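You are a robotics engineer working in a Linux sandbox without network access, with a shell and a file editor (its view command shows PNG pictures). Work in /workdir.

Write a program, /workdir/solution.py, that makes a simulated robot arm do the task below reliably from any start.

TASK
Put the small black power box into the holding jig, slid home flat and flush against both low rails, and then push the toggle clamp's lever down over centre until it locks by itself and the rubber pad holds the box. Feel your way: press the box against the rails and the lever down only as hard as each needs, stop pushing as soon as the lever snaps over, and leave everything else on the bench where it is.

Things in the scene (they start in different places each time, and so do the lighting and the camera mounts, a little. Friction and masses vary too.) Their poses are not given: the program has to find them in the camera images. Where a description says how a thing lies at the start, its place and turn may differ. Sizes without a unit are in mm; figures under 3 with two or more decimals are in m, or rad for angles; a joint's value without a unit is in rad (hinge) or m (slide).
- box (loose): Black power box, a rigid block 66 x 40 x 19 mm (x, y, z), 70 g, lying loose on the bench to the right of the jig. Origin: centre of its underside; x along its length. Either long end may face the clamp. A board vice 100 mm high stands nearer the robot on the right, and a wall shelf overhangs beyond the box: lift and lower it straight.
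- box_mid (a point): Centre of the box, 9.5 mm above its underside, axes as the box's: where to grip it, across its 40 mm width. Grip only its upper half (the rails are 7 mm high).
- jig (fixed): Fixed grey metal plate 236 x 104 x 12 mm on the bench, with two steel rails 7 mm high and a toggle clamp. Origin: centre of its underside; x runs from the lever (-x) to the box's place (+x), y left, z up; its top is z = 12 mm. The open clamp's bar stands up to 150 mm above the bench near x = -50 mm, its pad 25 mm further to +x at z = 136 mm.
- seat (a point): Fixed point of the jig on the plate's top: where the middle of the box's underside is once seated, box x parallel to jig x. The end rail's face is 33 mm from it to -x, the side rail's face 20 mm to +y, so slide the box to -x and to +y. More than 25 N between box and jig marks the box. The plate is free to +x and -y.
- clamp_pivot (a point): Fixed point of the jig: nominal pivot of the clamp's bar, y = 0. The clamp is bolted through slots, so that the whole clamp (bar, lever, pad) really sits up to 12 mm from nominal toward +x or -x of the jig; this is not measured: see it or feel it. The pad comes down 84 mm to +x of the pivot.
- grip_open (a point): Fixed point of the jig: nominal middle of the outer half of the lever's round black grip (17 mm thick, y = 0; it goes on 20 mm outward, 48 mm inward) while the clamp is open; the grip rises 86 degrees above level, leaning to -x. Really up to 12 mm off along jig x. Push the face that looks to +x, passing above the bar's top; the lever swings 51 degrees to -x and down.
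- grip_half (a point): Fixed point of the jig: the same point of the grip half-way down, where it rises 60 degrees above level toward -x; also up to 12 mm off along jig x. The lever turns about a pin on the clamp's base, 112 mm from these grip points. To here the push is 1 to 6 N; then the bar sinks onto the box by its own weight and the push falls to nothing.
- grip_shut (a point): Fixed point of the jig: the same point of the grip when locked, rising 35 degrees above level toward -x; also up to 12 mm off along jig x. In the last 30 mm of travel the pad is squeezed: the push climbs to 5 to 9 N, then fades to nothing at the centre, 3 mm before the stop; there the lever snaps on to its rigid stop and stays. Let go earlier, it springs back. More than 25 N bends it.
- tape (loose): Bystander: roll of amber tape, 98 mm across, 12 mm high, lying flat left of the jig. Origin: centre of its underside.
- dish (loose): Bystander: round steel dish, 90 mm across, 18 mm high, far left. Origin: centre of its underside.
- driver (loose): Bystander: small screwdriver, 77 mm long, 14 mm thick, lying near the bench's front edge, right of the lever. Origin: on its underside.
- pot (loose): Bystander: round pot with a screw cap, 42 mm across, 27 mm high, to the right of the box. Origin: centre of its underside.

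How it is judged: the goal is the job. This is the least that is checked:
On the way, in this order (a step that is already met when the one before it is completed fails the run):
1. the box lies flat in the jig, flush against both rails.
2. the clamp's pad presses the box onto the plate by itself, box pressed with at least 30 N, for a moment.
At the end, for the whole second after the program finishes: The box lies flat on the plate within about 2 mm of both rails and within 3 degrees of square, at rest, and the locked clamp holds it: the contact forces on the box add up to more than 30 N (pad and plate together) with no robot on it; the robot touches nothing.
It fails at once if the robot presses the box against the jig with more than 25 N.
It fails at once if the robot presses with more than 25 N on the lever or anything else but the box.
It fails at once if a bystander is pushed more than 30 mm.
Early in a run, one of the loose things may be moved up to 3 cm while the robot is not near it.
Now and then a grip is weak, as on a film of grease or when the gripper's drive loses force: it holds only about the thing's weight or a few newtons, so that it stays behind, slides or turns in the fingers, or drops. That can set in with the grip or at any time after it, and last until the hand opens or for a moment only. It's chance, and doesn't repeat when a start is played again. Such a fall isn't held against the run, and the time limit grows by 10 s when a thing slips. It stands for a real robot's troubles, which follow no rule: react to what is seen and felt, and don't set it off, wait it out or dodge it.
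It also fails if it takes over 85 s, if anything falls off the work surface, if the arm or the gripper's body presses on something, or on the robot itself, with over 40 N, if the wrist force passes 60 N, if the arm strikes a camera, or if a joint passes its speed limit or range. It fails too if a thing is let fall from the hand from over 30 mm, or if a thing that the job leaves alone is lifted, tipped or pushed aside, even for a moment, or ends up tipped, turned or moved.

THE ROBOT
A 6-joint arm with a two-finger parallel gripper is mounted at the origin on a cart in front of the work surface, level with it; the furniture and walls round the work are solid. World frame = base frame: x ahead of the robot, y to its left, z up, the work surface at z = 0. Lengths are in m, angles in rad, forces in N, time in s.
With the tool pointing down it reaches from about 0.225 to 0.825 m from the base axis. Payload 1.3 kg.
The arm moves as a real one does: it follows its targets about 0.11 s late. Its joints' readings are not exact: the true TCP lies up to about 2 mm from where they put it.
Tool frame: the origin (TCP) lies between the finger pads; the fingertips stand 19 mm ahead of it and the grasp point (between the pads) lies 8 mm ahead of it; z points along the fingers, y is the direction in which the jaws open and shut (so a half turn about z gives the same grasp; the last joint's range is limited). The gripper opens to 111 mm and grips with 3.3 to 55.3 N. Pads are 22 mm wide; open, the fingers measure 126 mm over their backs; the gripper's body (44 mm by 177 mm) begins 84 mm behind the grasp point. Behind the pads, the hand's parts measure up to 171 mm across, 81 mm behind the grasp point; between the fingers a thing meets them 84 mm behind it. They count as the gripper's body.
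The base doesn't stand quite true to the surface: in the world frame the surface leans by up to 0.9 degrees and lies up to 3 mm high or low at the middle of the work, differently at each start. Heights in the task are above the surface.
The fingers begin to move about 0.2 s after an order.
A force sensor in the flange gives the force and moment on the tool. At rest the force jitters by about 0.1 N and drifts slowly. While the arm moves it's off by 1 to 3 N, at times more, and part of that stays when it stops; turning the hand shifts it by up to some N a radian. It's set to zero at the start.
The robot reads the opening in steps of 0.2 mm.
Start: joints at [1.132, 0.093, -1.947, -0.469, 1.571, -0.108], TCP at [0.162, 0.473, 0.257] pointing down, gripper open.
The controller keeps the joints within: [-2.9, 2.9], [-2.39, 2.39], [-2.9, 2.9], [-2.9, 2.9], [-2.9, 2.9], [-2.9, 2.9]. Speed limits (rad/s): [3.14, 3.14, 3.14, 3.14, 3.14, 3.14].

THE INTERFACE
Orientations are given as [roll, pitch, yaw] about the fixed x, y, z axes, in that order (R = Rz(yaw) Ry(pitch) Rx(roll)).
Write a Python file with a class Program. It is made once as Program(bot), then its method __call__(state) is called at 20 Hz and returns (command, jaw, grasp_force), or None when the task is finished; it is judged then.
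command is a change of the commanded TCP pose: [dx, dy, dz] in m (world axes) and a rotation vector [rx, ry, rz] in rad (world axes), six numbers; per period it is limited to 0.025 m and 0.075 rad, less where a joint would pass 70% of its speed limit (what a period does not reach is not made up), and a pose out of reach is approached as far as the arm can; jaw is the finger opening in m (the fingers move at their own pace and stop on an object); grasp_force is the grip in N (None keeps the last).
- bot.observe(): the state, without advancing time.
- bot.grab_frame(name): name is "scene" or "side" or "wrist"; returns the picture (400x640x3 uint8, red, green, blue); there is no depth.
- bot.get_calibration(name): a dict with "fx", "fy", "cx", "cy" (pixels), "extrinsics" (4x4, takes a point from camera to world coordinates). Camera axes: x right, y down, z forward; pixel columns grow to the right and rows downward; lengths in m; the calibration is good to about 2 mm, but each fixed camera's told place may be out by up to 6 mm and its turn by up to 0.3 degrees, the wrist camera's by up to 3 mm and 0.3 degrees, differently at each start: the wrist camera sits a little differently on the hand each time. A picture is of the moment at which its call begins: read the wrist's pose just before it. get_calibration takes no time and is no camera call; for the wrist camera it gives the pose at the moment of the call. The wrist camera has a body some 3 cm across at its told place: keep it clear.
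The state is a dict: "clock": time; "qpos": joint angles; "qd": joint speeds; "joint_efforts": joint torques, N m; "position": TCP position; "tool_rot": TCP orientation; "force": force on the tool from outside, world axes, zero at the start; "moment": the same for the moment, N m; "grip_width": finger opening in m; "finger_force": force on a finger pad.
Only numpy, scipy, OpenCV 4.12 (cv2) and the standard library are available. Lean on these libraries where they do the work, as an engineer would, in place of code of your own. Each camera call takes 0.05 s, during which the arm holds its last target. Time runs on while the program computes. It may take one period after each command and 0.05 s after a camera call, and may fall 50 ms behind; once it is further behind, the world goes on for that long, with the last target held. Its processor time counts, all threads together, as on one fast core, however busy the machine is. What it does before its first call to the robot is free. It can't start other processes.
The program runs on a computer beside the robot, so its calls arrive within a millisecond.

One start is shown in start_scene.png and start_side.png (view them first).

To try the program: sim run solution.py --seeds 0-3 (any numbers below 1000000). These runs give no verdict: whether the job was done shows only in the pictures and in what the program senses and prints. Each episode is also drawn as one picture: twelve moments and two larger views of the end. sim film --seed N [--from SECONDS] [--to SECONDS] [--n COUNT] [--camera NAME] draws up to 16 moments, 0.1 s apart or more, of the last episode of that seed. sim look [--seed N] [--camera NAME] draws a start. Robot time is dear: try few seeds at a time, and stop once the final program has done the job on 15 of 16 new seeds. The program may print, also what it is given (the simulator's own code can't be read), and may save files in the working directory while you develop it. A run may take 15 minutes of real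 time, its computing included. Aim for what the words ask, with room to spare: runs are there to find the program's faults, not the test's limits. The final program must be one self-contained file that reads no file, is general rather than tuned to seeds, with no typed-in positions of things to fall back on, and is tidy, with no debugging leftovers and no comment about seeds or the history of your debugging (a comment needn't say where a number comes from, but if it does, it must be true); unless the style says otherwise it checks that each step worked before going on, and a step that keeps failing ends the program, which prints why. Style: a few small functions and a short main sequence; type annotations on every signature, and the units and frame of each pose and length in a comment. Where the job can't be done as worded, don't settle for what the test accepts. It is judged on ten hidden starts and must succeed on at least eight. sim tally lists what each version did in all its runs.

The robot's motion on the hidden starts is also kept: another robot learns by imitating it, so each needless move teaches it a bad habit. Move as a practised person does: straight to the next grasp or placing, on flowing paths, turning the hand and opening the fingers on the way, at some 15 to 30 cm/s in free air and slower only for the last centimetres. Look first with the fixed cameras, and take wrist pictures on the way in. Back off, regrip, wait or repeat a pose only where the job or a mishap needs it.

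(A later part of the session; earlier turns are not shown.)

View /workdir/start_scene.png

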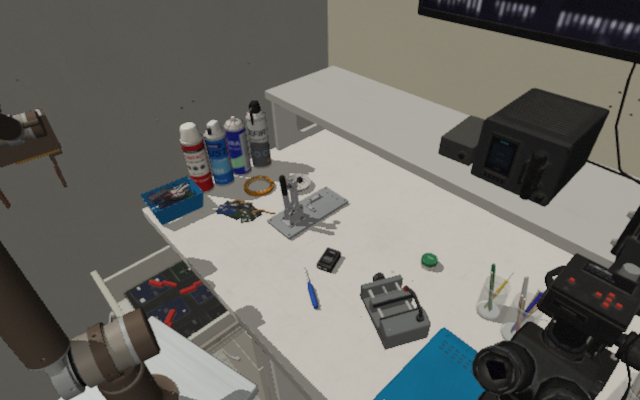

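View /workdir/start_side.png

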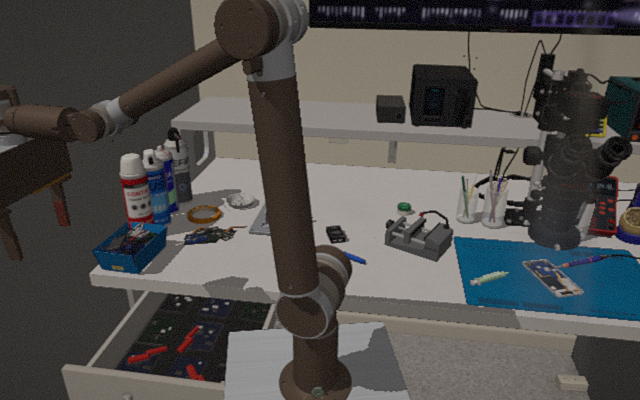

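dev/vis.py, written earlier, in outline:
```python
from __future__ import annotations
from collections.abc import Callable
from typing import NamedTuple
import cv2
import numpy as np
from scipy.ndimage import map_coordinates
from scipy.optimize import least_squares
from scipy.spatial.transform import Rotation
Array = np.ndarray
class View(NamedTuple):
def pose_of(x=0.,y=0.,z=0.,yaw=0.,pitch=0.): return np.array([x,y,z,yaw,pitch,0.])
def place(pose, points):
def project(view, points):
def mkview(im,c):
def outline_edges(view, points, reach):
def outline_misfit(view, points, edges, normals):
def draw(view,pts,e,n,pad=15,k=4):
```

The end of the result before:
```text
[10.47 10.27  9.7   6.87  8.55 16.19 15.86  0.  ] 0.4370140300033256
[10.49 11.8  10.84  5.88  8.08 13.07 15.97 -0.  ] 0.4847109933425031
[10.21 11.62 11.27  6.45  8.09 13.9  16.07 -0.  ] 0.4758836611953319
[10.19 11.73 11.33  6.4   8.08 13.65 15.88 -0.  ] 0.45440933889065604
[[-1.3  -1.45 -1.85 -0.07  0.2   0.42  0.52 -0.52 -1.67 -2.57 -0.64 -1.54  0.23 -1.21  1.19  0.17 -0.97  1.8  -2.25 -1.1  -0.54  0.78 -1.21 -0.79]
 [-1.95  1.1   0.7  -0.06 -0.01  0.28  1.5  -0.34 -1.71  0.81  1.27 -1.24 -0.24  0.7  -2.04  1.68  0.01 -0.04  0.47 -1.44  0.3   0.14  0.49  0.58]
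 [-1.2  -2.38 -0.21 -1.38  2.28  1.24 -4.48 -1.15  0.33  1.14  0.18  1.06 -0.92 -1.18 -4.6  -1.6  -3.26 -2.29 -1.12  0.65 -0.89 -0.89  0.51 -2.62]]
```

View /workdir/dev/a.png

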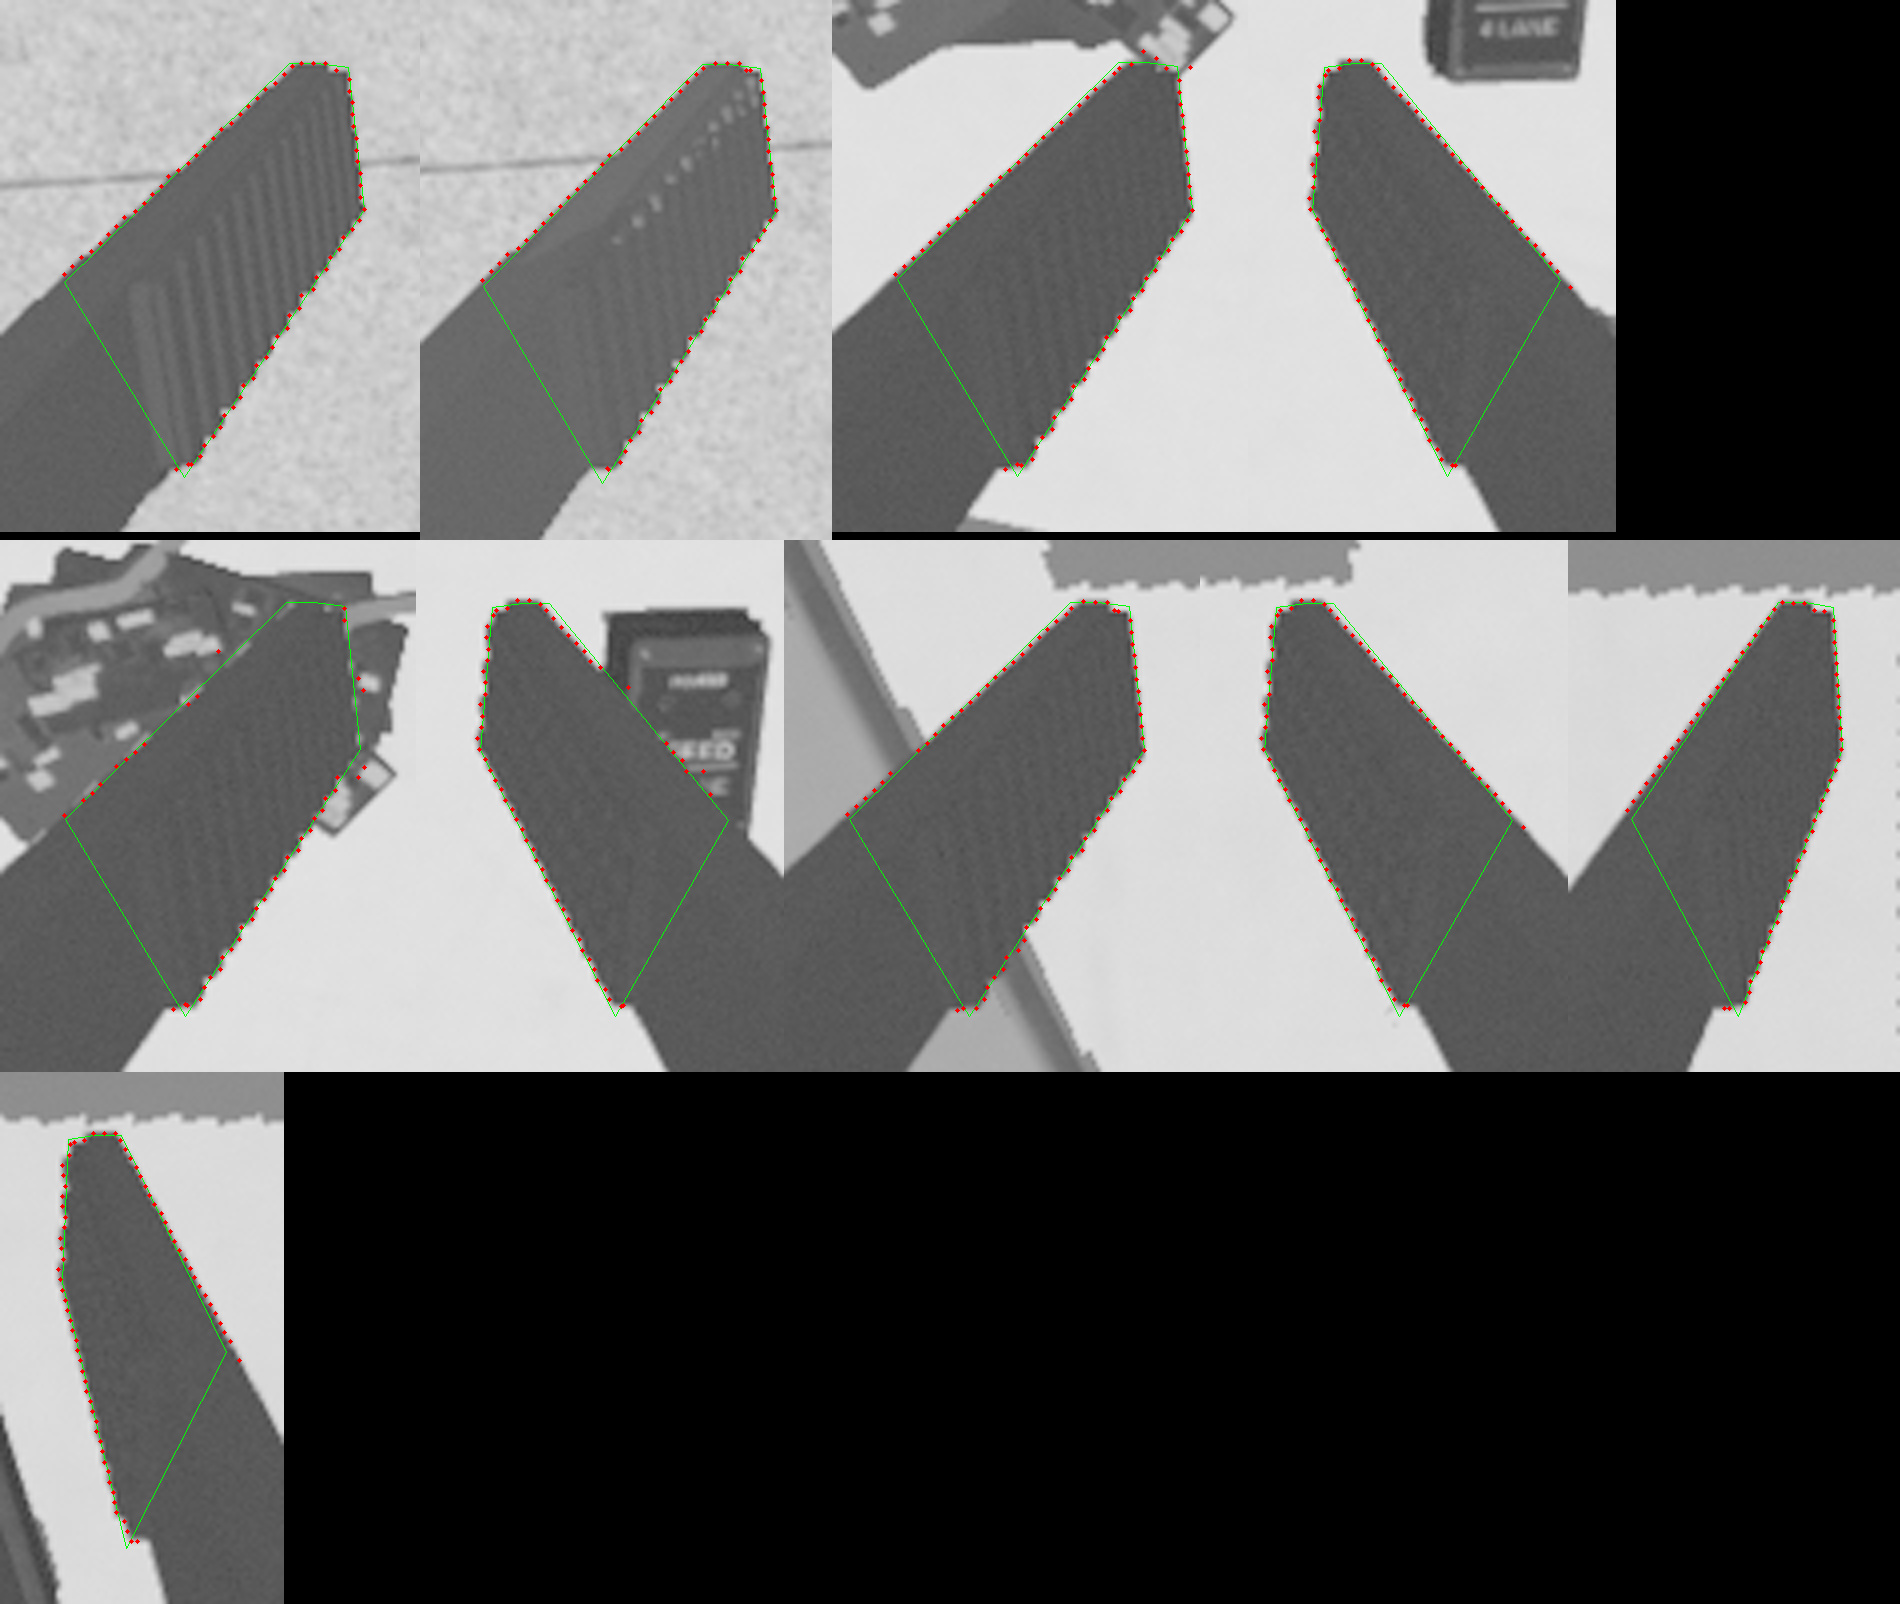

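```bash
cd /workdir; cat > dev/cal2.py <<'E'
from vis import *
import pickle
np.set_printoptions(precision=2,suppress=True,linewidth=150)
L=np.array([[111,43.5,12],[111,-43.5,12],[-111,43.5,12],[-111,-43.5,12],[99,22,12],[99,0,12],[99,-22,12],[7.1,12,19],[7.1,-12,19],[28.9,24.5,19],[65.3,24.5,19]])*1e-3
from scipy.spatial import cKDTree
def blobs(v):
    g=np.log(v.grey); bh=cv2.morphologyEx(g,cv2.MORPH_BLACKHAT,np.ones((11,11))); 
    m=cv2.morphologyEx((bh>.2).astype(np.uint8),cv2.MORPH_OPEN,np.ones((3,3)))
    n,lab,st,c=cv2.connectedComponentsWithStats(m); return c[(st[:,2]<16)&(st[:,3]<16)]
def grip(m):
    px,pz,r0,r1,rad,ang=m; a=np.radians(ang); u=np.array([-np.cos(a),0,np.sin(a)])
    t,p=np.meshgrid(np.linspace(0,np.pi,9),np.linspace(0,2*np.pi,17)[:-1]); S=np.c_[(np.sin(t)*np.cos(p)).ravel(),(np.sin(t)*np.sin(p)).ravel(),np.cos(t).ravel()]*rad
    return (np.r_[S+u*(r0+rad),S+u*(r1-rad)]+[px,0,pz])*1e-3
ims=[]
for fn,p0 in (('fly_0',[.6347,.039,-.001,.048,0,0]),('fly_1',[.633,-.003,0,-.12,0,0])):
    fr,log=pickle.load(open(f'dev/{fn}.pkl','rb')); V=[mkview(f[3],f[2]) for f in fr if f[0]=='wrist']
    T=[cKDTree(blobs(v)) for v in V]; p=np.array(p0)
    for sc in(6,3,1):
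        def res(p): return np.concatenate([(lambda uv:(uv-T[k].data[T[k].query(uv)[1]]).ravel())(project(V[k],place(p,L))) for k in (3,4,5,6,7)])
        r=least_squares(res,p,loss='arctan',f_scale=sc,x_scale=[1,1,1,10,10,10]);p=r.x
    print(p*1000); print(np.median(r.fun.reshape(5,11,2),0).T)
    m=np.array([-92,43,8.5,86.]); ks=(1,2,3,5,8)
    G=lambda m: place(p,grip([m[0],m[1],64,132,m[2],m[3]]))
    for reach in(25,10,4,3):
        E=[outline_edges(V[k],G(m),reach) for k in ks]
        m=least_squares(lambda m:np.concatenate([outline_misfit(V[k],G(m),*e) for k,e in zip(ks,E)]),m,loss='cauchy',f_scale=reach/4).x; print(m)
    ims+=[draw(V[k],G(m),*e) for k,e in zip(ks,E)]
    fr=[f for f in fr if f[0]=='wrist']
    ims+=[draw(V[k],place(np.array(pp),np.array([[x*.033,y*.02,z*.019] for x in(-1,1) for y in(-1,1) for z in(0,1)])),np.zeros((0,2)),0,25) for k in (9,) for pp in ([[.512,-.113,0,0,0,0]] if fn=='fly_0' else [[.54,-.163,0,.13,0,0]])]
sheet(ims,'dev/a.png')
E
python3 dev/cal2.py
```

View /workdir/dev/a.png

```text
[634.11  39.42  -0.74  47.32 -19.65  22.27]
[[-0.87  0.49 -0.53  1.84 -0.25  0.05 -0.12 -0.42 -0.4  -0.1   0.03]
 [-0.88 -0.61  0.35  0.04 -0.75 -0.68 -0.43  0.51  0.52  0.36 -0.01]]
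[-90.77  50.21   8.41  85.77]
[-91.15  49.53   8.49  85.71]
[-91.25  48.59   8.43  85.6 ]
[-90.94  48.49   8.42  85.41]
[ 624.73  -18.83   22.42 -154.13  533.41 -541.14]
[[  7.91   1.15 -29.12   0.77   3.6    1.66   0.58   1.03  -9.27  -7.68  -2.27]
 [ -1.23  -0.27   2.9   -1.29   3.22   1.73  -1.41   2.23 -17.49 -14.92  -8.55]]
[-91.52  41.24   0.45  89.04]
[-88.71  40.07   0.76  87.34]
[-93.84  40.35   0.42  89.93]
[-88.88  40.61   0.26  87.25]
```

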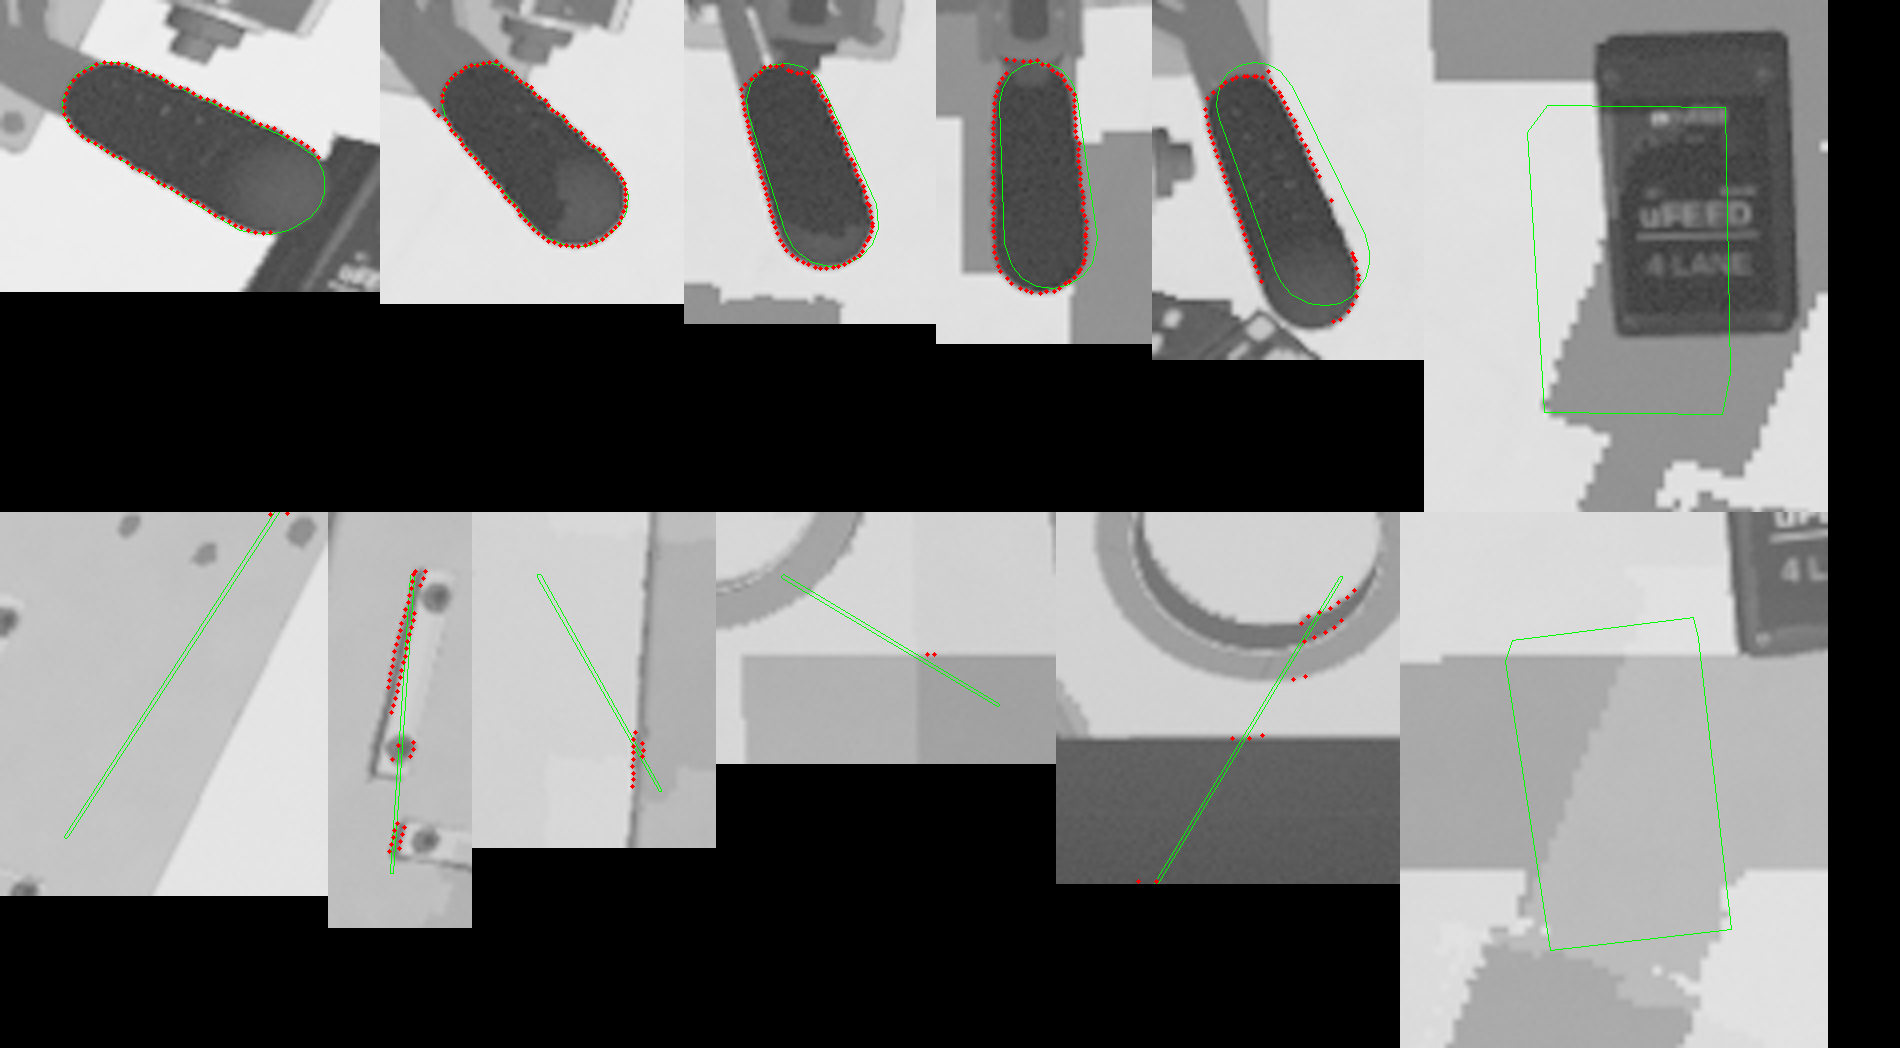

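```bash
cd /workdir; cat > solution.py <<'E'
"""Seat the power box in the holding jig and lock the toggle clamp on it.

Lengths are in m, angles in rad, forces in N, times in s. A pose is
[x, y, z, yaw, pitch, roll], in the world frame unless said otherwise. The hand
always points down, so only the position and yaw of its pose are commanded.
"""
from __future__ import annotations

from collections import deque
from collections.abc import Callable, Generator
from itertools import product
from typing import Any, NamedTuple

import cv2
import numpy as np
from scipy.ndimage import map_coordinates
from scipy.optimize import least_squares
from scipy.spatial import cKDTree
from scipy.spatial.transform import Rotation

Array = np.ndarray
Order = tuple[Array, float, float]  # pose change (m, rad; world), jaw opening (m), grip (N)
Steps = Generator[Order, None, Any]
MM = 1e-3
DT = 0.05  # s, control period
ATTEMPTS = 4

# The hand, m, tool frame
START = np.array([0.162, 0.473, 0.257, 1.24, 0.0, 0.0])  # the robot's start pose, world
TIP, PAD_HALF = 0.019, 0.011  # fingertips ahead of the TCP; half a pad's width
JAW_WIDE, JAW_BOX = 0.111, 0.060
GRIP_FORCE = 30.0  # N
BULK = np.array([[81, 0, 15], [22, 88, 0], [22, -88, 0]]) * MM  # camera, body corners: ahead, left, radius
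FINGERS = np.array([  # outlines: x, y outward of the pad's face, z toward the bench
    [[10.2, 0, 15.9], [-10.2, 0, 15.9], [-10.2, 0, -33], [11.7, 3, 13.7], [11.7, 6.4, 13.7], [11.3, 8.1, -35]],
    [[10.2, 0, 15.9], [-10.2, 0, 15.9], [-10.2, 0, -33], [11.7, 3, 13.7], [11.7, 6.4, 13.7], [11.3, 8.1, -35]],
]) * MM

# The furniture, m, world frame
BENCH_MIDDLE, BENCH_HALF = np.array([0.58, -0.04, 0.0, 0.0, 0.0, 0.0]), 0.29  # the square that is searched
SHELF_YAW, SHELF_EDGE = -0.264, 0.728  # the hand stays within this range along this heading

# The box, m, box frame
BOX_SIZE = (0.066, 0.040)
BOX = np.array([(sx * x, sy * y, z) for sx, sy, (x, y), z
                in product((-1, 1), (-1, 1), ((33, 18), (31, 20)), (0, 19))]) * MM
GRIP_HEIGHT = 0.0115 + TIP  # TCP above the underside: the fingertips pass over the rails
MAX_OFF_CENTRE = 0.016

# The jig, m, jig frame
PLATE_SIZE = (0.238, 0.106)  # as it shows to a slanting camera
SEAT = np.array([44, 0, 12]) * MM
MARKS = np.array([[111, 43.5, 12], [111, -43.5, 12], [-111, 43.5, 12], [-111, -43.5, 12],  # corner holes
                  [99, 22, 12], [99, 0, 12], [99, -22, 12],  # small holes
                  [7.1, 12, 19], [7.1, -12, 19], [28.9, 24.5, 19], [65.3, 24.5, 19]]) * MM  # rail screws
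PIN = np.array([-80, 0, 45]) * MM  # the lever's pin, nominal
PAD_FROM_PIN = 0.055  # along x to the open pad's face
GRIP_SPAN, GRIP_RADIUS = (0.064, 0.132), 0.0085  # the lever's grip, outward from the pin
PUSH_RADIUS = 0.115  # where the fingertips push it, outward from the pin
OPEN, HALF, SHUT = np.radians([86, 60, 35])  # the lever's rise above level


class Failure(Exception):
    """A step did not work."""


# ---------------------------------------------------------------- geometry

def place(pose: Array, points: Array) -> Array:
    """Points (m) from the pose's frame to the world frame."""
    return points @ Rotation.from_euler("ZYX", pose[3:]).as_matrix().T + pose[:3]


def local(pose: Array, points: Array) -> Array:
    """Points (m) from the world frame to the pose's frame."""
    return (points - pose[:3]) @ Rotation.from_euler("ZYX", pose[3:]).as_matrix()


def moved(pose: Array, x: float = 0.0, y: float = 0.0, z: float = 0.0) -> Array:
    """The pose shifted along its own axes (m)."""
    return np.r_[place(pose, np.array([x, y, z])), pose[3:]]


def overhang(hand: Array) -> float:
    """How far (m) a hand pose must back off along its x for body and camera to pass the shelf."""
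    heading = np.array([np.cos(SHELF_YAW), np.sin(SHELF_YAW), 0.0])
    reach = (place(hand, BULK * [1, 1, 0]) @ heading + BULK[:, 2]).max()
    return max(reach - SHELF_EDGE, 0.0) / max(np.cos(hand[3] - SHELF_YAW), 0.5)


def before_shelf(hand: Array) -> Array:
    """The hand pose, backed off until it can rise and sink in front of the shelf."""
    return moved(hand, x=-overhang(hand))


def grip_shape(angle: float) -> Array:
    """Points on the lever's grip (m, from the pin, jig axes) when it rises by this angle."""
    turns = np.radians(list(product(range(0, 360, 24), range(-80, 81, 20))))
    ball = Rotation.from_euler("ZY", turns).apply([GRIP_RADIUS, 0, 0])
    axis = np.array([-np.cos(angle), 0.0, np.sin(angle)])
    return np.r_[ball + axis * (GRIP_SPAN[0] + GRIP_RADIUS), ball + axis * (GRIP_SPAN[1] - GRIP_RADIUS)]


def pushing(pin: Array, angle: float) -> Array:
    """The hand pose at which the shut fingertips' rear edge touches the lever at this angle."""
    cos, sin = np.cos(angle), np.sin(angle)
    return moved(pin, x=GRIP_RADIUS * sin - PUSH_RADIUS * cos + PAD_HALF,
                 z=GRIP_RADIUS * cos + PUSH_RADIUS * sin + TIP)


# ------------------------------------------------------------------ vision

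class View(NamedTuple):
    grey: Array  # brightness, above zero
    lens: Array  # 3x3, world directions to homogeneous pixels
    eye: Array  # the camera's place, m, world
    hand: Array  # the hand's measured pose, with z up
    jaw: float  # finger opening, m


def project(view: View, points: Array) -> Array:
    """World points (m) to pixels."""
    rays = (points - view.eye) @ view.lens.T
    return rays[..., :2] / rays[..., 2:]


def find_rectangle(view: View, near: Array, half: float, size: tuple[float, float], yaws: Array,
                   cell: float, contrast: float) -> Array:
    """Rough pose of a dark, level rectangle (size in m) within a square round and level with `near`."""
    steps = np.arange(-half, half, cell)
    x, y = np.meshgrid(near[0] + steps, near[1] + steps)
    pixels = project(view, np.dstack([x, y, np.full_like(x, near[2])])).astype(np.float32)
    plan = np.log(cv2.remap(view.grey, pixels, None, cv2.INTER_LINEAR, borderMode=cv2.BORDER_REPLICATE))
    slope = np.dstack([cv2.Sobel(plan, -1, 1, 0), cv2.Sobel(plan, -1, 0, 1)])
    slope /= np.linalg.norm(slope, axis=2, keepdims=True) + contrast
    mid, matches = int(np.hypot(*size) / cell / 2) + 3, []
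    for yaw in yaws:
        shape = np.full((2 * mid + 1, 2 * mid + 1), 255, np.uint8)
        corners = cv2.boxPoints(((mid, mid), (size[0] / cell, size[1] / cell), np.degrees(yaw)))
        cv2.fillConvexPoly(shape, np.int32(corners * 16), 0, cv2.LINE_AA, 4)
        rim = np.dstack([cv2.Sobel(shape, cv2.CV_32F, 1, 0), cv2.Sobel(shape, cv2.CV_32F, 0, 1)])
        rim /= np.linalg.norm(rim, axis=2).sum()
        _, score, _, (col, row) = cv2.minMaxLoc(cv2.matchTemplate(slope, rim, cv2.TM_CCORR))
        matches.append((score, x[0, col + mid], y[row + mid, 0], yaw))
    _, best_x, best_y, best_yaw = max(matches)
    return np.array([best_x, best_y, near[2], best_yaw, 0.0, 0.0])


def fit(misfit: Callable[[Array], Array], start: Array, prior: Array, spread: Array, slack: float) -> Array:
    """The pose that minimises a misfit (pixels, outliers beyond `slack`), held to prior +- spread."""
    free = np.diag(spread)[:, spread > 0]

    def cost(change: Array) -> Array:
        errors = misfit(prior + free @ change)
        return np.r_[errors / np.sqrt(1 + (errors / slack) ** 2), 0.5 * change]

    first = (start - prior)[spread > 0] / spread[spread > 0]
    return prior + free @ least_squares(cost, first, method="lm", ftol=1e-3, x_scale=1.0).x


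def outline_edges(view: View, points: Array, reach: float) -> tuple[Array, Array]:
    """Dark-to-light edges within `reach` pixels of a convex body's outline: places and outward normals."""
    hull = cv2.convexHull(project(view, points).astype(np.float32))[:, 0]
    sides = np.roll(hull, -1, 0) - hull
    ends = np.cumsum(np.linalg.norm(sides, axis=1))
    along = np.linspace(0, ends[-1], 100, endpoint=False)
    side = np.searchsorted(ends, along)
    tangents = sides[side] / np.linalg.norm(sides[side], axis=1, keepdims=True)
    spots = hull[side] + sides[side] - tangents * (ends[side] - along)[:, None]
    normals = tangents[:, ::-1] * [1, -1]
    steps = np.arange(-reach - 2, reach + 2.1, 0.5)
    lines = spots[:, None] + normals[:, None] * steps[:, None]
    no_glints = cv2.morphologyEx(view.grey, cv2.MORPH_OPEN, np.ones((3, 3)))
    grey = map_coordinates(no_glints, [lines[..., 1], lines[..., 0]], order=1, mode="nearest")
    ratio = grey[:, 6:-2] / grey[:, 2:-6]
    at_edge = abs(steps - steps[ratio.argmax(1) + 4, None]) <= 1.5
    rise = np.maximum(np.gradient(grey, axis=1), 1e-6) * at_edge
    found = ratio.max(1) > 1.3
    return (spots + normals * (rise @ steps / rise.sum(1))[:, None])[found], normals[found]


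def fit_outline(view: View, bodies: list[Array], prior: Array, spread: Array,
                reach: float) -> tuple[Array, float]:
    """Pose of dark convex bodies (m, their frame), and the share of their outline that agrees."""
    def misfit(pose: Array) -> Array:
        return np.concatenate([(normals @ project(view, place(pose, body)).T).max(1) - (spots * normals).sum(1)
                               for body, (spots, normals) in zip(bodies, edges)])

    best = prior
    for span in (reach, 4, 2):
        edges = [outline_edges(view, place(best, body), span) for body in bodies]
        best = fit(misfit, best, prior, spread, span / 3)
    return best, np.sum(abs(misfit(best)) < 1.5) / (100 * len(bodies))


def find_mount(view: View) -> Array:
    """Where the wrist camera really sits, from how it sees the fingers: m from its told place, hand axes."""
    fingers = [(finger + [0, view.jaw / 2, 0]) * [1, side, -1] for finger, side in zip(FINGERS, (1, -1))]
    seen, agreement = fit_outline(view, fingers, view.hand, np.array([2, 2, 2, 0, 0, 0]) * MM, 8)
    return -local(view.hand, seen[:3]) if agreement > 0.4 else np.zeros(3)


def find_jig(view: View, near: Array, doubt: float) -> Array:
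    """The jig's pose from its holes and screws in a wrist view, within `doubt` (m) of `near`."""
    width = int(4.2 / (view.eye[2] - near[2])) | 1  # pixels across 12 mm
    pits = cv2.morphologyEx(np.log(view.grey), cv2.MORPH_BLACKHAT, np.ones((width, width)))
    pits = cv2.morphologyEx(np.uint8(pits > 0.2), cv2.MORPH_OPEN, np.ones((3, 3)))
    _, _, stats, centres = cv2.connectedComponentsWithStats(pits)
    spots = cKDTree(np.r_[centres[stats[:, 2:4].max(1) <= width], [[-1e3, -1e3]]])

    def misfit(pose: Array) -> Array:
        pixels = project(view, place(pose, MARKS))
        return (pixels - spots.data[spots.query(pixels)[1]]).ravel()

    steps = np.linspace(-doubt, doubt, 21)
    shifts = np.array([(x, y, 0, yaw, 0, 0) for yaw, x, y in product(steps[::5] * 2.5, steps, steps)])
    marks = np.concatenate([place(near + turn * [0, 0, 0, 1, 0, 0], MARKS) + shifts[:441, None, :3]
                            for turn in shifts[::441]])
    gaps = spots.query(project(view, marks), distance_upper_bound=5)[0]
    jig = near + shifts[np.minimum(gaps, 5).sum(1).argmin()]
    for slack in (3, 0.7):
        jig = fit(misfit, jig, near, np.array([doubt, doubt, 0.004, 0.05, 0.003, 0.003]), slack)
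    if np.sum(np.hypot(*misfit(jig).reshape(-1, 2).T) < 1.5) < 4:
        raise Failure("the jig's holes and screws are not where the jig should be")
    return jig


def find_pin(view: View, jig: Array) -> Array:
    """The pose of the lever's pin (jig axes), from the open lever's grip in a wrist view."""
    grip = grip_shape(OPEN)
    fits = [fit_outline(view, [grip], moved(jig, *PIN + [slot, 0, 0]), np.array([8, 8, 0, 0, 0, 0]) * MM, 12)
            for slot in (-0.007, 0.007)]
    pin, agreement = max(fits, key=lambda found: found[1])
    if agreement < 0.4 or np.any(abs(local(jig, pin[:3]) - PIN) > [0.018, 0.007, 1]):
        raise Failure("the clamp's open lever is not to be seen")
    return pin


def find_box(view: View, near: Array) -> Array:
    """The box's pose in a wrist view, within some 5 cm of `near`, with x pointing away from the robot."""
    yaws = near[3] + np.radians(np.arange(-48, 49, 6))
    rough = find_rectangle(view, moved(near, z=0.015), 0.1, BOX_SIZE, yaws, 0.002, 2.0)
    box, agreement = fit_outline(view, [BOX], moved(rough, z=-0.015), np.array([5, 5, 4, 100, 0, 0]) * MM, 7)
    if agreement < 0.5:
        raise Failure("the box is not to be seen")
    return box


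# ------------------------------------------------------------------ motion

class Robot:
    """Queues smoothed straight moves, gives one order a period, and takes pictures."""

    def __init__(self, bot: Any) -> None:
        self.bot = bot
        self.state: dict[str, Any] = {}
        self.target = START.copy()  # commanded hand pose
        self.queue = np.zeros((0, 6))  # its changes in the coming periods
        self.jaw = JAW_WIDE
        self.holding = False
        self.mount = np.zeros(3)  # the wrist camera's error, m, hand axes
        self.forces: deque[Array] = deque([np.zeros(3)], maxlen=10)  # latest readings, N, world

    def head_for(self, goal: Array, speed: float) -> None:
        """Queue a move to a hand pose (speed in m/s) that flows out of the move before it."""
        change = (goal - self.target - self.queue.sum(0)) * [1, 1, 1, 1, 0, 0]
        periods = max(round(max(np.linalg.norm(change[:3]) / speed, abs(change[3]) / 0.9) / DT), 1)
        smoothing = np.hanning(11)[1:-1]
        shares = np.convolve(np.ones(periods), smoothing)
        start = max(len(self.queue) - len(smoothing) + 1, 0)
        self.queue = np.pad(self.queue, ((0, start + len(shares) - len(self.queue)), (0, 0)))
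        self.queue[start:] += np.outer(shares / shares.sum(), change)

    def step(self, extra: Array | float = 0.0) -> Steps:
        """One period: the queued change of pose plus an extra shift (m, world)."""
        change, self.queue = self.queue[:1].sum(0), self.queue[1:]
        change[:3] += extra
        self.target = self.target + change
        yield np.r_[change[:3], 0, 0, change[3]], self.jaw, GRIP_FORCE
        self.forces.append(self.state["force"])
        if self.holding and self.state["grip_width"] < 0.034:
            raise Failure("the box slipped out of the fingers")
        if np.linalg.norm(self.forces[-1] - np.median(self.forces, axis=0)) > 12:
            raise Failure("the hand ran into something")

    def run(self, leave: int = 0) -> Steps:
        """Follow the queue until only `leave` periods of it are left."""
        while len(self.queue) > leave:
            yield from self.step()

    def look(self, camera: str = "wrist") -> View:
        state, calibration = self.bot.observe(), self.bot.get_calibration(camera)
        grey = cv2.cvtColor(self.bot.grab_frame(camera), cv2.COLOR_RGB2GRAY) + np.float32(8)
        pose = np.asarray(calibration["extrinsics"])
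        optics = np.array([[calibration["fx"], 0, calibration["cx"]],
                           [0, calibration["fy"], calibration["cy"]], [0, 0, 1]])
        hand = np.r_[state["position"], state["tool_rot"][::-1] - [0, 0, np.pi]]
        return View(grey, optics @ pose[:3, :3].T, pose[:3, 3], hand, state["grip_width"])

    def corrected(self, view: View) -> View:
        """A wrist view with the camera put where it really sits."""
        return view._replace(eye=view.eye + place(view.hand, self.mount) - view.hand[:3])


# ----------------------------------------------------------------- the job

def survey(robot: Robot) -> tuple[Array, Array]:
    """Rough poses of the jig and the box from the scene camera."""
    view = robot.look("scene")
    middle = moved(BENCH_MIDDLE, z=0.010)
    jig = find_rectangle(view, middle, BENCH_HALF, PLATE_SIZE, np.radians(np.arange(-36, 37, 3)), 0.004, 0.5)
    box = find_rectangle(view, moved(jig, x=-0.03, y=-0.2), 0.22, (0.074, 0.046),
                         np.radians(np.arange(-60, 61, 7.5)), 0.003, 1.5)
    return moved(jig, z=-0.010), moved(box, z=-0.010)


def fly_in(robot: Robot, jig: Array, box: Array) -> Steps:
    """Sweep over the jig and down toward the box; return a wrist view of each."""
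    robot.head_for(moved(jig, -0.06, 0.09, 0.24), 0.28)
    over_box = before_shelf(moved(box, z=0.125))
    robot.head_for(moved(jig, -0.04, 0.02, 0.24), 0.17)
    periods_on = len(robot.queue)
    robot.head_for(moved(jig, np.clip(local(jig, over_box[:3])[0], -0.10, 0.0), -0.08, 0.22), 0.22)
    robot.head_for(over_box, 0.22)
    robot.jaw = JAW_BOX
    yield from robot.run(leave=len(robot.queue) - periods_on + 5)
    jig_view = robot.look()
    yield from robot.run(leave=3)
    return jig_view, robot.look()


def reach(robot: Robot, grasp: Array) -> None:
    """Queue the way down to a grasp; under the shelf, come in low along the box."""
    low = before_shelf(grasp)
    robot.head_for(moved(low, z=0.04), 0.17)
    if overhang(grasp) > 0.004:
        robot.head_for(moved(low, z=0.004), 0.08)
    robot.head_for(grasp, 0.08)


def grip(robot: Robot) -> Steps:
    """Finish the way down, close on the box and check that it is between the pads."""
    yield from robot.run(leave=3)
    robot.jaw = 0.0
    for _ in range(30):
        yield from robot.step()
        if robot.state["finger_force"] > GRIP_FORCE / 2:
            break
    if not 0.036 < robot.state["grip_width"] < 0.046:
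        raise Failure("the fingers did not close across the box")
    robot.holding = True


def carry(robot: Robot, home: Array, pin: Array) -> Steps:
    """Carry the box low, round the open clamp, to just off the hand pose `home` that seats it."""
    above = moved(home, 0.005, -0.005, 0.011)
    start = robot.target
    if overhang(start) > 0.004:
        robot.head_for(moved(start, z=0.006), 0.04)
        yield from robot.run(leave=5)
        robot.head_for(before_shelf(moved(start, z=0.006)), 0.12)
        start = before_shelf(start)
    robot.head_for(np.r_[start[:2], above[2], start[3:]], 0.09)
    yield from robot.run(leave=6)
    pad = np.r_[moved(pin, x=PAD_FROM_PIN)[:2], above[2]]
    if local(start, pad)[0] > -0.035 and local(home, start[:3])[1] < -0.06:
        roomy = np.r_[moved(above, y=-0.11)[:3], (start[3] + 3 * home[3]) / 4, 0, 0]
        tight = moved(np.r_[pad, SHELF_YAW, 0, 0], 0.036, -0.118)
        robot.head_for(next((via for via in np.linspace(roomy, tight, 8) if not overhang(via)), tight), 0.18)
    robot.head_for(above, 0.16)
    yield from robot.run(leave=1)


def slide_home(robot: Robot, home: Array) -> Steps:
    """Lower the box onto the plate and slide it lightly against both rails."""
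    inward = place(home, np.diag([-1.0, 1.0, -1.0])) - home[:3]  # rows: to the end rail, side rail, plate
    wanted = np.array([4.5, 4.0, 1.5])  # N
    while True:
        zero = np.median(list(robot.forces)[-7:], axis=0)
        height = local(home, robot.target[:3])[2]
        if robot.forces[-1][2] - zero[2] > 1.2:
            break
        if height < -0.006:
            raise Failure("the box did not meet the plate")
        yield from robot.step(inward[2] * np.clip(5 * height, 0.007, 0.025) * DT)
    seated = 0
    for _ in range(120):
        felt = inward @ (zero - robot.forces[-1])
        beyond = inward @ (robot.state["position"] - home[:3])
        seated = seated + 1 if np.all((felt > 0.7 * wanted)[:2] | (beyond[:2] > 0.006)) else 0
        if seated == 3:
            return
        speeds = np.clip(0.0016 * (wanted - felt), -0.01, np.where(beyond > 0.006, 0.0, 0.01))
        yield from robot.step(speeds @ inward * DT)
    raise Failure("the box did not come up against both rails")


def let_go(robot: Robot) -> Steps:
    """Open the fingers where they are."""
    robot.holding, robot.jaw = False, JAW_BOX
    for _ in range(20):
        yield from robot.step()
        if robot.state["grip_width"] > 0.046:
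            return
    raise Failure("the fingers do not open")


def rise_and_look(robot: Robot) -> Steps:
    """Lift the open hand, keeping in front of the shelf, and take a wrist view."""
    clear = before_shelf(robot.target)
    if overhang(robot.target) > 0.004:
        robot.head_for(clear, 0.08)
    robot.head_for(np.r_[clear[:2], 0.13, clear[3:]], 0.16)
    yield from robot.run(leave=7)
    return robot.corrected(robot.look())


def is_seated(view: View, jig: Array, box: Array) -> bool:
    """Whether the box lies flat, square and against both rails, with both measured in one view."""
    jig = find_jig(view, jig, 0.005)
    box, agreement = fit_outline(view, [BOX], np.r_[box[:2], moved(jig, *SEAT)[2], box[3], jig[4:]],
                                 np.array([5, 5, 0, 100, 0, 0]) * MM, 5)
    gap = local(jig, box[:3]) - SEAT
    print(f"box off its seat by {gap[0] / MM:.1f}, {gap[1] / MM:.1f} mm, {np.degrees(box[3] - jig[3]):.1f} deg")
    return agreement > 0.5 and abs(gap[:2]).max() < 0.0013 and abs(box[3] - jig[3]) < np.radians(1.8)


def push_lever(robot: Robot, pin: Array) -> Steps:
    """Push the lever along its arc until the push peaks and then fades at the centre."""
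    angle = OPEN + 0.005 / PUSH_RADIUS
    robot.jaw = 0.0
    start, here = pushing(pin, angle), robot.target + robot.queue.sum(0)
    robot.head_for(np.r_[here[:2], start[2], start[3:]], 0.16)
    robot.head_for(moved(start, x=0.015), 0.18)
    robot.head_for(start, 0.05)
    yield from robot.run(leave=1)
    zero, peak = np.median(list(robot.forces)[-3:], axis=0), 0.0
    while angle > SHUT - 0.004 / PUSH_RADIUS:
        normal = place(pin, np.array([np.sin(angle), 0, np.cos(angle)])) - pin[:3]
        push = (robot.forces[-1] - zero) @ normal
        to_go = (angle - SHUT) * PUSH_RADIUS
        peak = max(peak, push) if to_go < 0.03 else 0.0
        if push > 15:
            raise Failure("the lever is jammed")
        if peak > 3 and push < 0.2 * peak and to_go < 0.012:
            return
        speed = np.interp(to_go, [0.008, 0.04, 0.09, 0.1], [0.012, 0.06, 0.06, 0.025])
        before, angle = pushing(pin, angle), angle - speed * DT / PUSH_RADIUS
        yield from robot.step((pushing(pin, angle) - before)[:3])


def job(robot: Robot) -> Steps:
    jig, box = survey(robot)
    jig_view, view = yield from fly_in(robot, jig, box)
    robot.mount = find_mount(view)
    box = find_box(robot.corrected(view), box)
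    jig = find_jig(robot.corrected(jig_view), jig, 0.025)
    pin = find_pin(robot.corrected(jig_view), jig)
    for _ in range(ATTEMPTS):
        home = moved(jig, *SEAT + [0, 0, GRIP_HEIGHT])
        off_centre = min(overhang(moved(home, x=0.005)), MAX_OFF_CENTRE)
        home = moved(home, x=-off_centre)
        reach(robot, moved(box, x=-off_centre, z=GRIP_HEIGHT))
        yield from grip(robot)
        yield from carry(robot, home, pin)
        yield from slide_home(robot, home)
        yield from let_go(robot)
        view = yield from rise_and_look(robot)
        if is_seated(view, jig, moved(jig, *SEAT)):
            pass
        break
    yield from push_lever(robot, pin)
    robot.head_for(moved(robot.target, x=0.015, z=0.035), 0.1)
    yield from robot.run()
    robot.look("scene")


class Program:
    def __init__(self, bot: Any) -> None:
        cv2.setNumThreads(1)
        self.robot = Robot(bot)
        self.steps = job(self.robot)

    def __call__(self, state: dict[str, Any]) -> Order | None:
        self.robot.state = state
        try:
            return next(self.steps, None)
        except Failure as failure:
            print(f"stopped: {failure}")
            return None
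E
cat > dev/hook.py <<'E'

# ---- dev instrumentation
import pickle,glob,time,inspect
np.set_printoptions(precision=4,suppress=True,linewidth=160)
REC={'views':[],'log':[],'calls':[]}
def _wrap(n):
    f=globals()[n]
    def g(*a,**k):
        t=time.process_time()
        try: r=f(*a,**k)
        except Failure as e: print('  ',n,'FAIL',e); raise
        REC['calls'].append((n,r))
        print('  ',n,r if n!='survey' else (r[0][:4],r[1][:4]),'%.0f ms'%(1000*(time.process_time()-t))); return r
    globals()[n]=g
for _n in ('survey','find_mount','find_box','find_jig','find_pin'): _wrap(_n)
_look=Robot.look
def look(self,camera='wrist'):
    v=_look(self,camera); REC['views'].append((camera,self.state['clock'],tuple(v))); return v
Robot.look=look
_P=Program
class Program(_P):
    def __init__(s,bot):
        super().__init__(bot); s.ph=None
        if 'EXTRA' in globals(): s.steps=EXTRA(s.robot)
    def __call__(s,st):
        r=super().__call__(st); g=s.steps; names=[]
        while g is not None and getattr(g,'gi_frame',None): names.append(g.gi_code.co_name); g=g.gi_yieldfrom
        ph='/'.join(n for n in names if n not in('run','step','job'))
        if ph!=s.ph: print('%.2f %s'%(st['clock'],ph),st['position']); s.ph=ph
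        REC['log'].append((ph,st,s.robot.target.copy()))
        if r is None:
            n=len(glob.glob('/workdir/dev/run_*.pkl')); pickle.dump(REC,open(f'/workdir/dev/run_{n}.pkl','wb')); print('saved',n)
        return r
E
cat > dev/touch.py <<'E'
def EXTRA(robot):
    yield from job(robot)
    box=[r for n,r in REC['calls'] if n=='find_box'][0]; p=before_shelf(moved(box,z=TIP))
    robot.head_for(np.r_[robot.target[:2],.2,robot.target[3:]],.2)
    robot.head_for(np.r_[p[:2],.2,p[3:]],.25); robot.head_for(moved(p,z=.007),.2); yield from robot.run()
    for i in range(4): yield from robot.step()
    z=robot.forces[-1][2]
    while robot.forces[-1][2]-z<1.2: yield from robot.step(np.array([0,0,-.0004]))
    print('TOUCH: bench minus box estimate, mm',1000*(robot.state['position'][2]-TIP-box[2])); REC['touch']=robot.state['position'][2]-TIP
E
cat > dev/off.py <<'E'
import sys; sys.path.insert(0,'/workdir')
from solution import *
import pickle,time
np.set_printoptions(precision=4,suppress=True,linewidth=160)
def mk(im,c,st):
    class B:
        observe=lambda s:st; get_calibration=lambda s,n:c; grab_frame=lambda s,n:im
    return Robot(B())
if __name__=='__main__':
  for i in range(24):
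    d=pickle.load(open(f'dev/start_{i}.pkl','rb')); t=time.time(); j,b=survey(mk(d['scene'],d['scene_cal'],d['st'])); print(i,j[:4],b[:4],'%.2f'%(time.time()-t))
    if i in(3,4):
        fr,log=pickle.load(open(f'dev/fly_{i-3}.pkl','rb')); V=[mk(f[3],f[2],f[1]).look() for f in fr if f[0]=='wrist']
        for k in (3,4,5,9):
            t=time.time()
            try:
                print('  ',k,find_mount(V[k])*1000,end=' ')
                if k<9: jj=find_jig(V[k],j,.025); print(jj,local(jj,find_pin(V[k],jj)[:3]),time.time()-t)
                else: print(find_box(V[k],b),time.time()-t)
            except Failure as e: print(e)
E
python3 dev/off.py
```

```text
0 [0.626  0.062  0.     0.2618] [ 0.4828 -0.1609  0.      0.3927] 0.15
1 [ 0.586  -0.014   0.     -0.3142] [ 0.5997 -0.2439  0.      0.2618] 0.14
2 [ 0.594  -0.062   0.      0.2094] [ 0.5512 -0.2109  0.      0.3927] 0.16
3 [0.63   0.034  0.     0.0524] [ 0.5075 -0.1233  0.      0.    ] 0.16
   3 [ 0.1036  0.0217 -1.6376] [ 0.6344  0.0381 -0.0018  0.0501 -0.     -0.0001] [-0.0925  0.0003  0.045 ] 0.16157150268554688
   4 [ 0.0753  0.011  -1.5803] the clamp's open lever is not to be seen
   5 [ 0.1627  0.0423 -1.762 ] [ 0.6342  0.0389 -0.0027  0.0484  0.0002  0.0002] [-0.0954 -0.001   0.045 ] 0.1198575496673584
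   9 [ 0.0278  0.0008 -1.5667] [ 0.527  -0.1272 -0.0089 -0.0089  0.      0.    ] 0.10783886909484863
4 [ 0.63   -0.002   0.     -0.1047] [ 0.5393 -0.1598  0.      0.1309] 0.17
   3 [-0.1923  0.0374  2.0318] the jig's holes and screws are not where the jig should be
   4 [-0.1606  0.1365  1.7009] the clamp's open lever is not to be seen
   5 [-0.1155  0.1734  1.4444] the jig's holes and screws are not where the jig should be
   9 [ 0.1125 -0.1334  2.3992] [ 0.5966 -0.2057 -0.0001  0.1259  0.      0.    ] 0.10271310806274414
5 [ 0.61   -0.03    0.      0.1047] [ 0.5881 -0.194   0.      0.1309] 0.16
6 [ 0.618   0.034   0.     -0.0524] [ 0.5316 -0.1982  0.     -0.3927] 0.17
7 [ 0.598   0.066   0.     -0.1571] [ 0.5421 -0.1188  0.      0.3927] 0.16
8 [ 0.606   0.018   0.     -0.2094] [ 0.6871 -0.1334  0.      0.3927] 0.16
9 [ 0.566   0.026   0.     -0.2618] [ 0.4753 -0.0704  0.      0.    ] 0.16
10 [0.662  0.086  0.     0.1571] [ 0.5967 -0.1592  0.     -0.1309] 0.16
11 [ 0.598  -0.038   0.      0.2094] [ 0.5282 -0.1689  0.     -0.1309] 0.16
12 [ 0.59    0.03    0.     -0.2094] [ 0.5961 -0.1034  0.     -0.3927] 0.16
13 [ 0.594  -0.01    0.      0.2094] [ 0.6562 -0.1259  0.      0.3927] 0.16
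14 [ 0.586  -0.058   0.     -0.2618] [ 0.5283 -0.2174  0.      0.2618] 0.16
15 [ 0.602   0.01    0.     -0.1571] [ 0.5611 -0.1118  0.     -0.1309] 0.16
16 [ 0.594  -0.074   0.     -0.1047] [ 0.6593 -0.1868  0.     -0.1309] 0.16
17 [ 0.63    0.046   0.     -0.0524] [ 0.5526 -0.0572  0.      0.    ] 0.16
18 [ 0.582   0.054   0.     -0.2618] [ 0.5603 -0.1114  0.     -0.1309] 0.16
19 [ 0.61   -0.026   0.     -0.2618] [ 0.5763 -0.1644  0.      0.5236] 0.16
20 [0.646 0.074 0.    0.   ] [ 0.642  -0.133   0.      0.2618] 0.16
21 [ 0.61   -0.022   0.     -0.2618] [ 0.6183 -0.1574  0.     -0.2618] 0.17
22 [0.626  0.038  0.     0.1047] [ 0.6401 -0.18    0.      0.3927] 0.17
23 [ 0.626  -0.018   0.     -0.2094] [ 0.6711 -0.1454  0.      0.1309] 0.17
```

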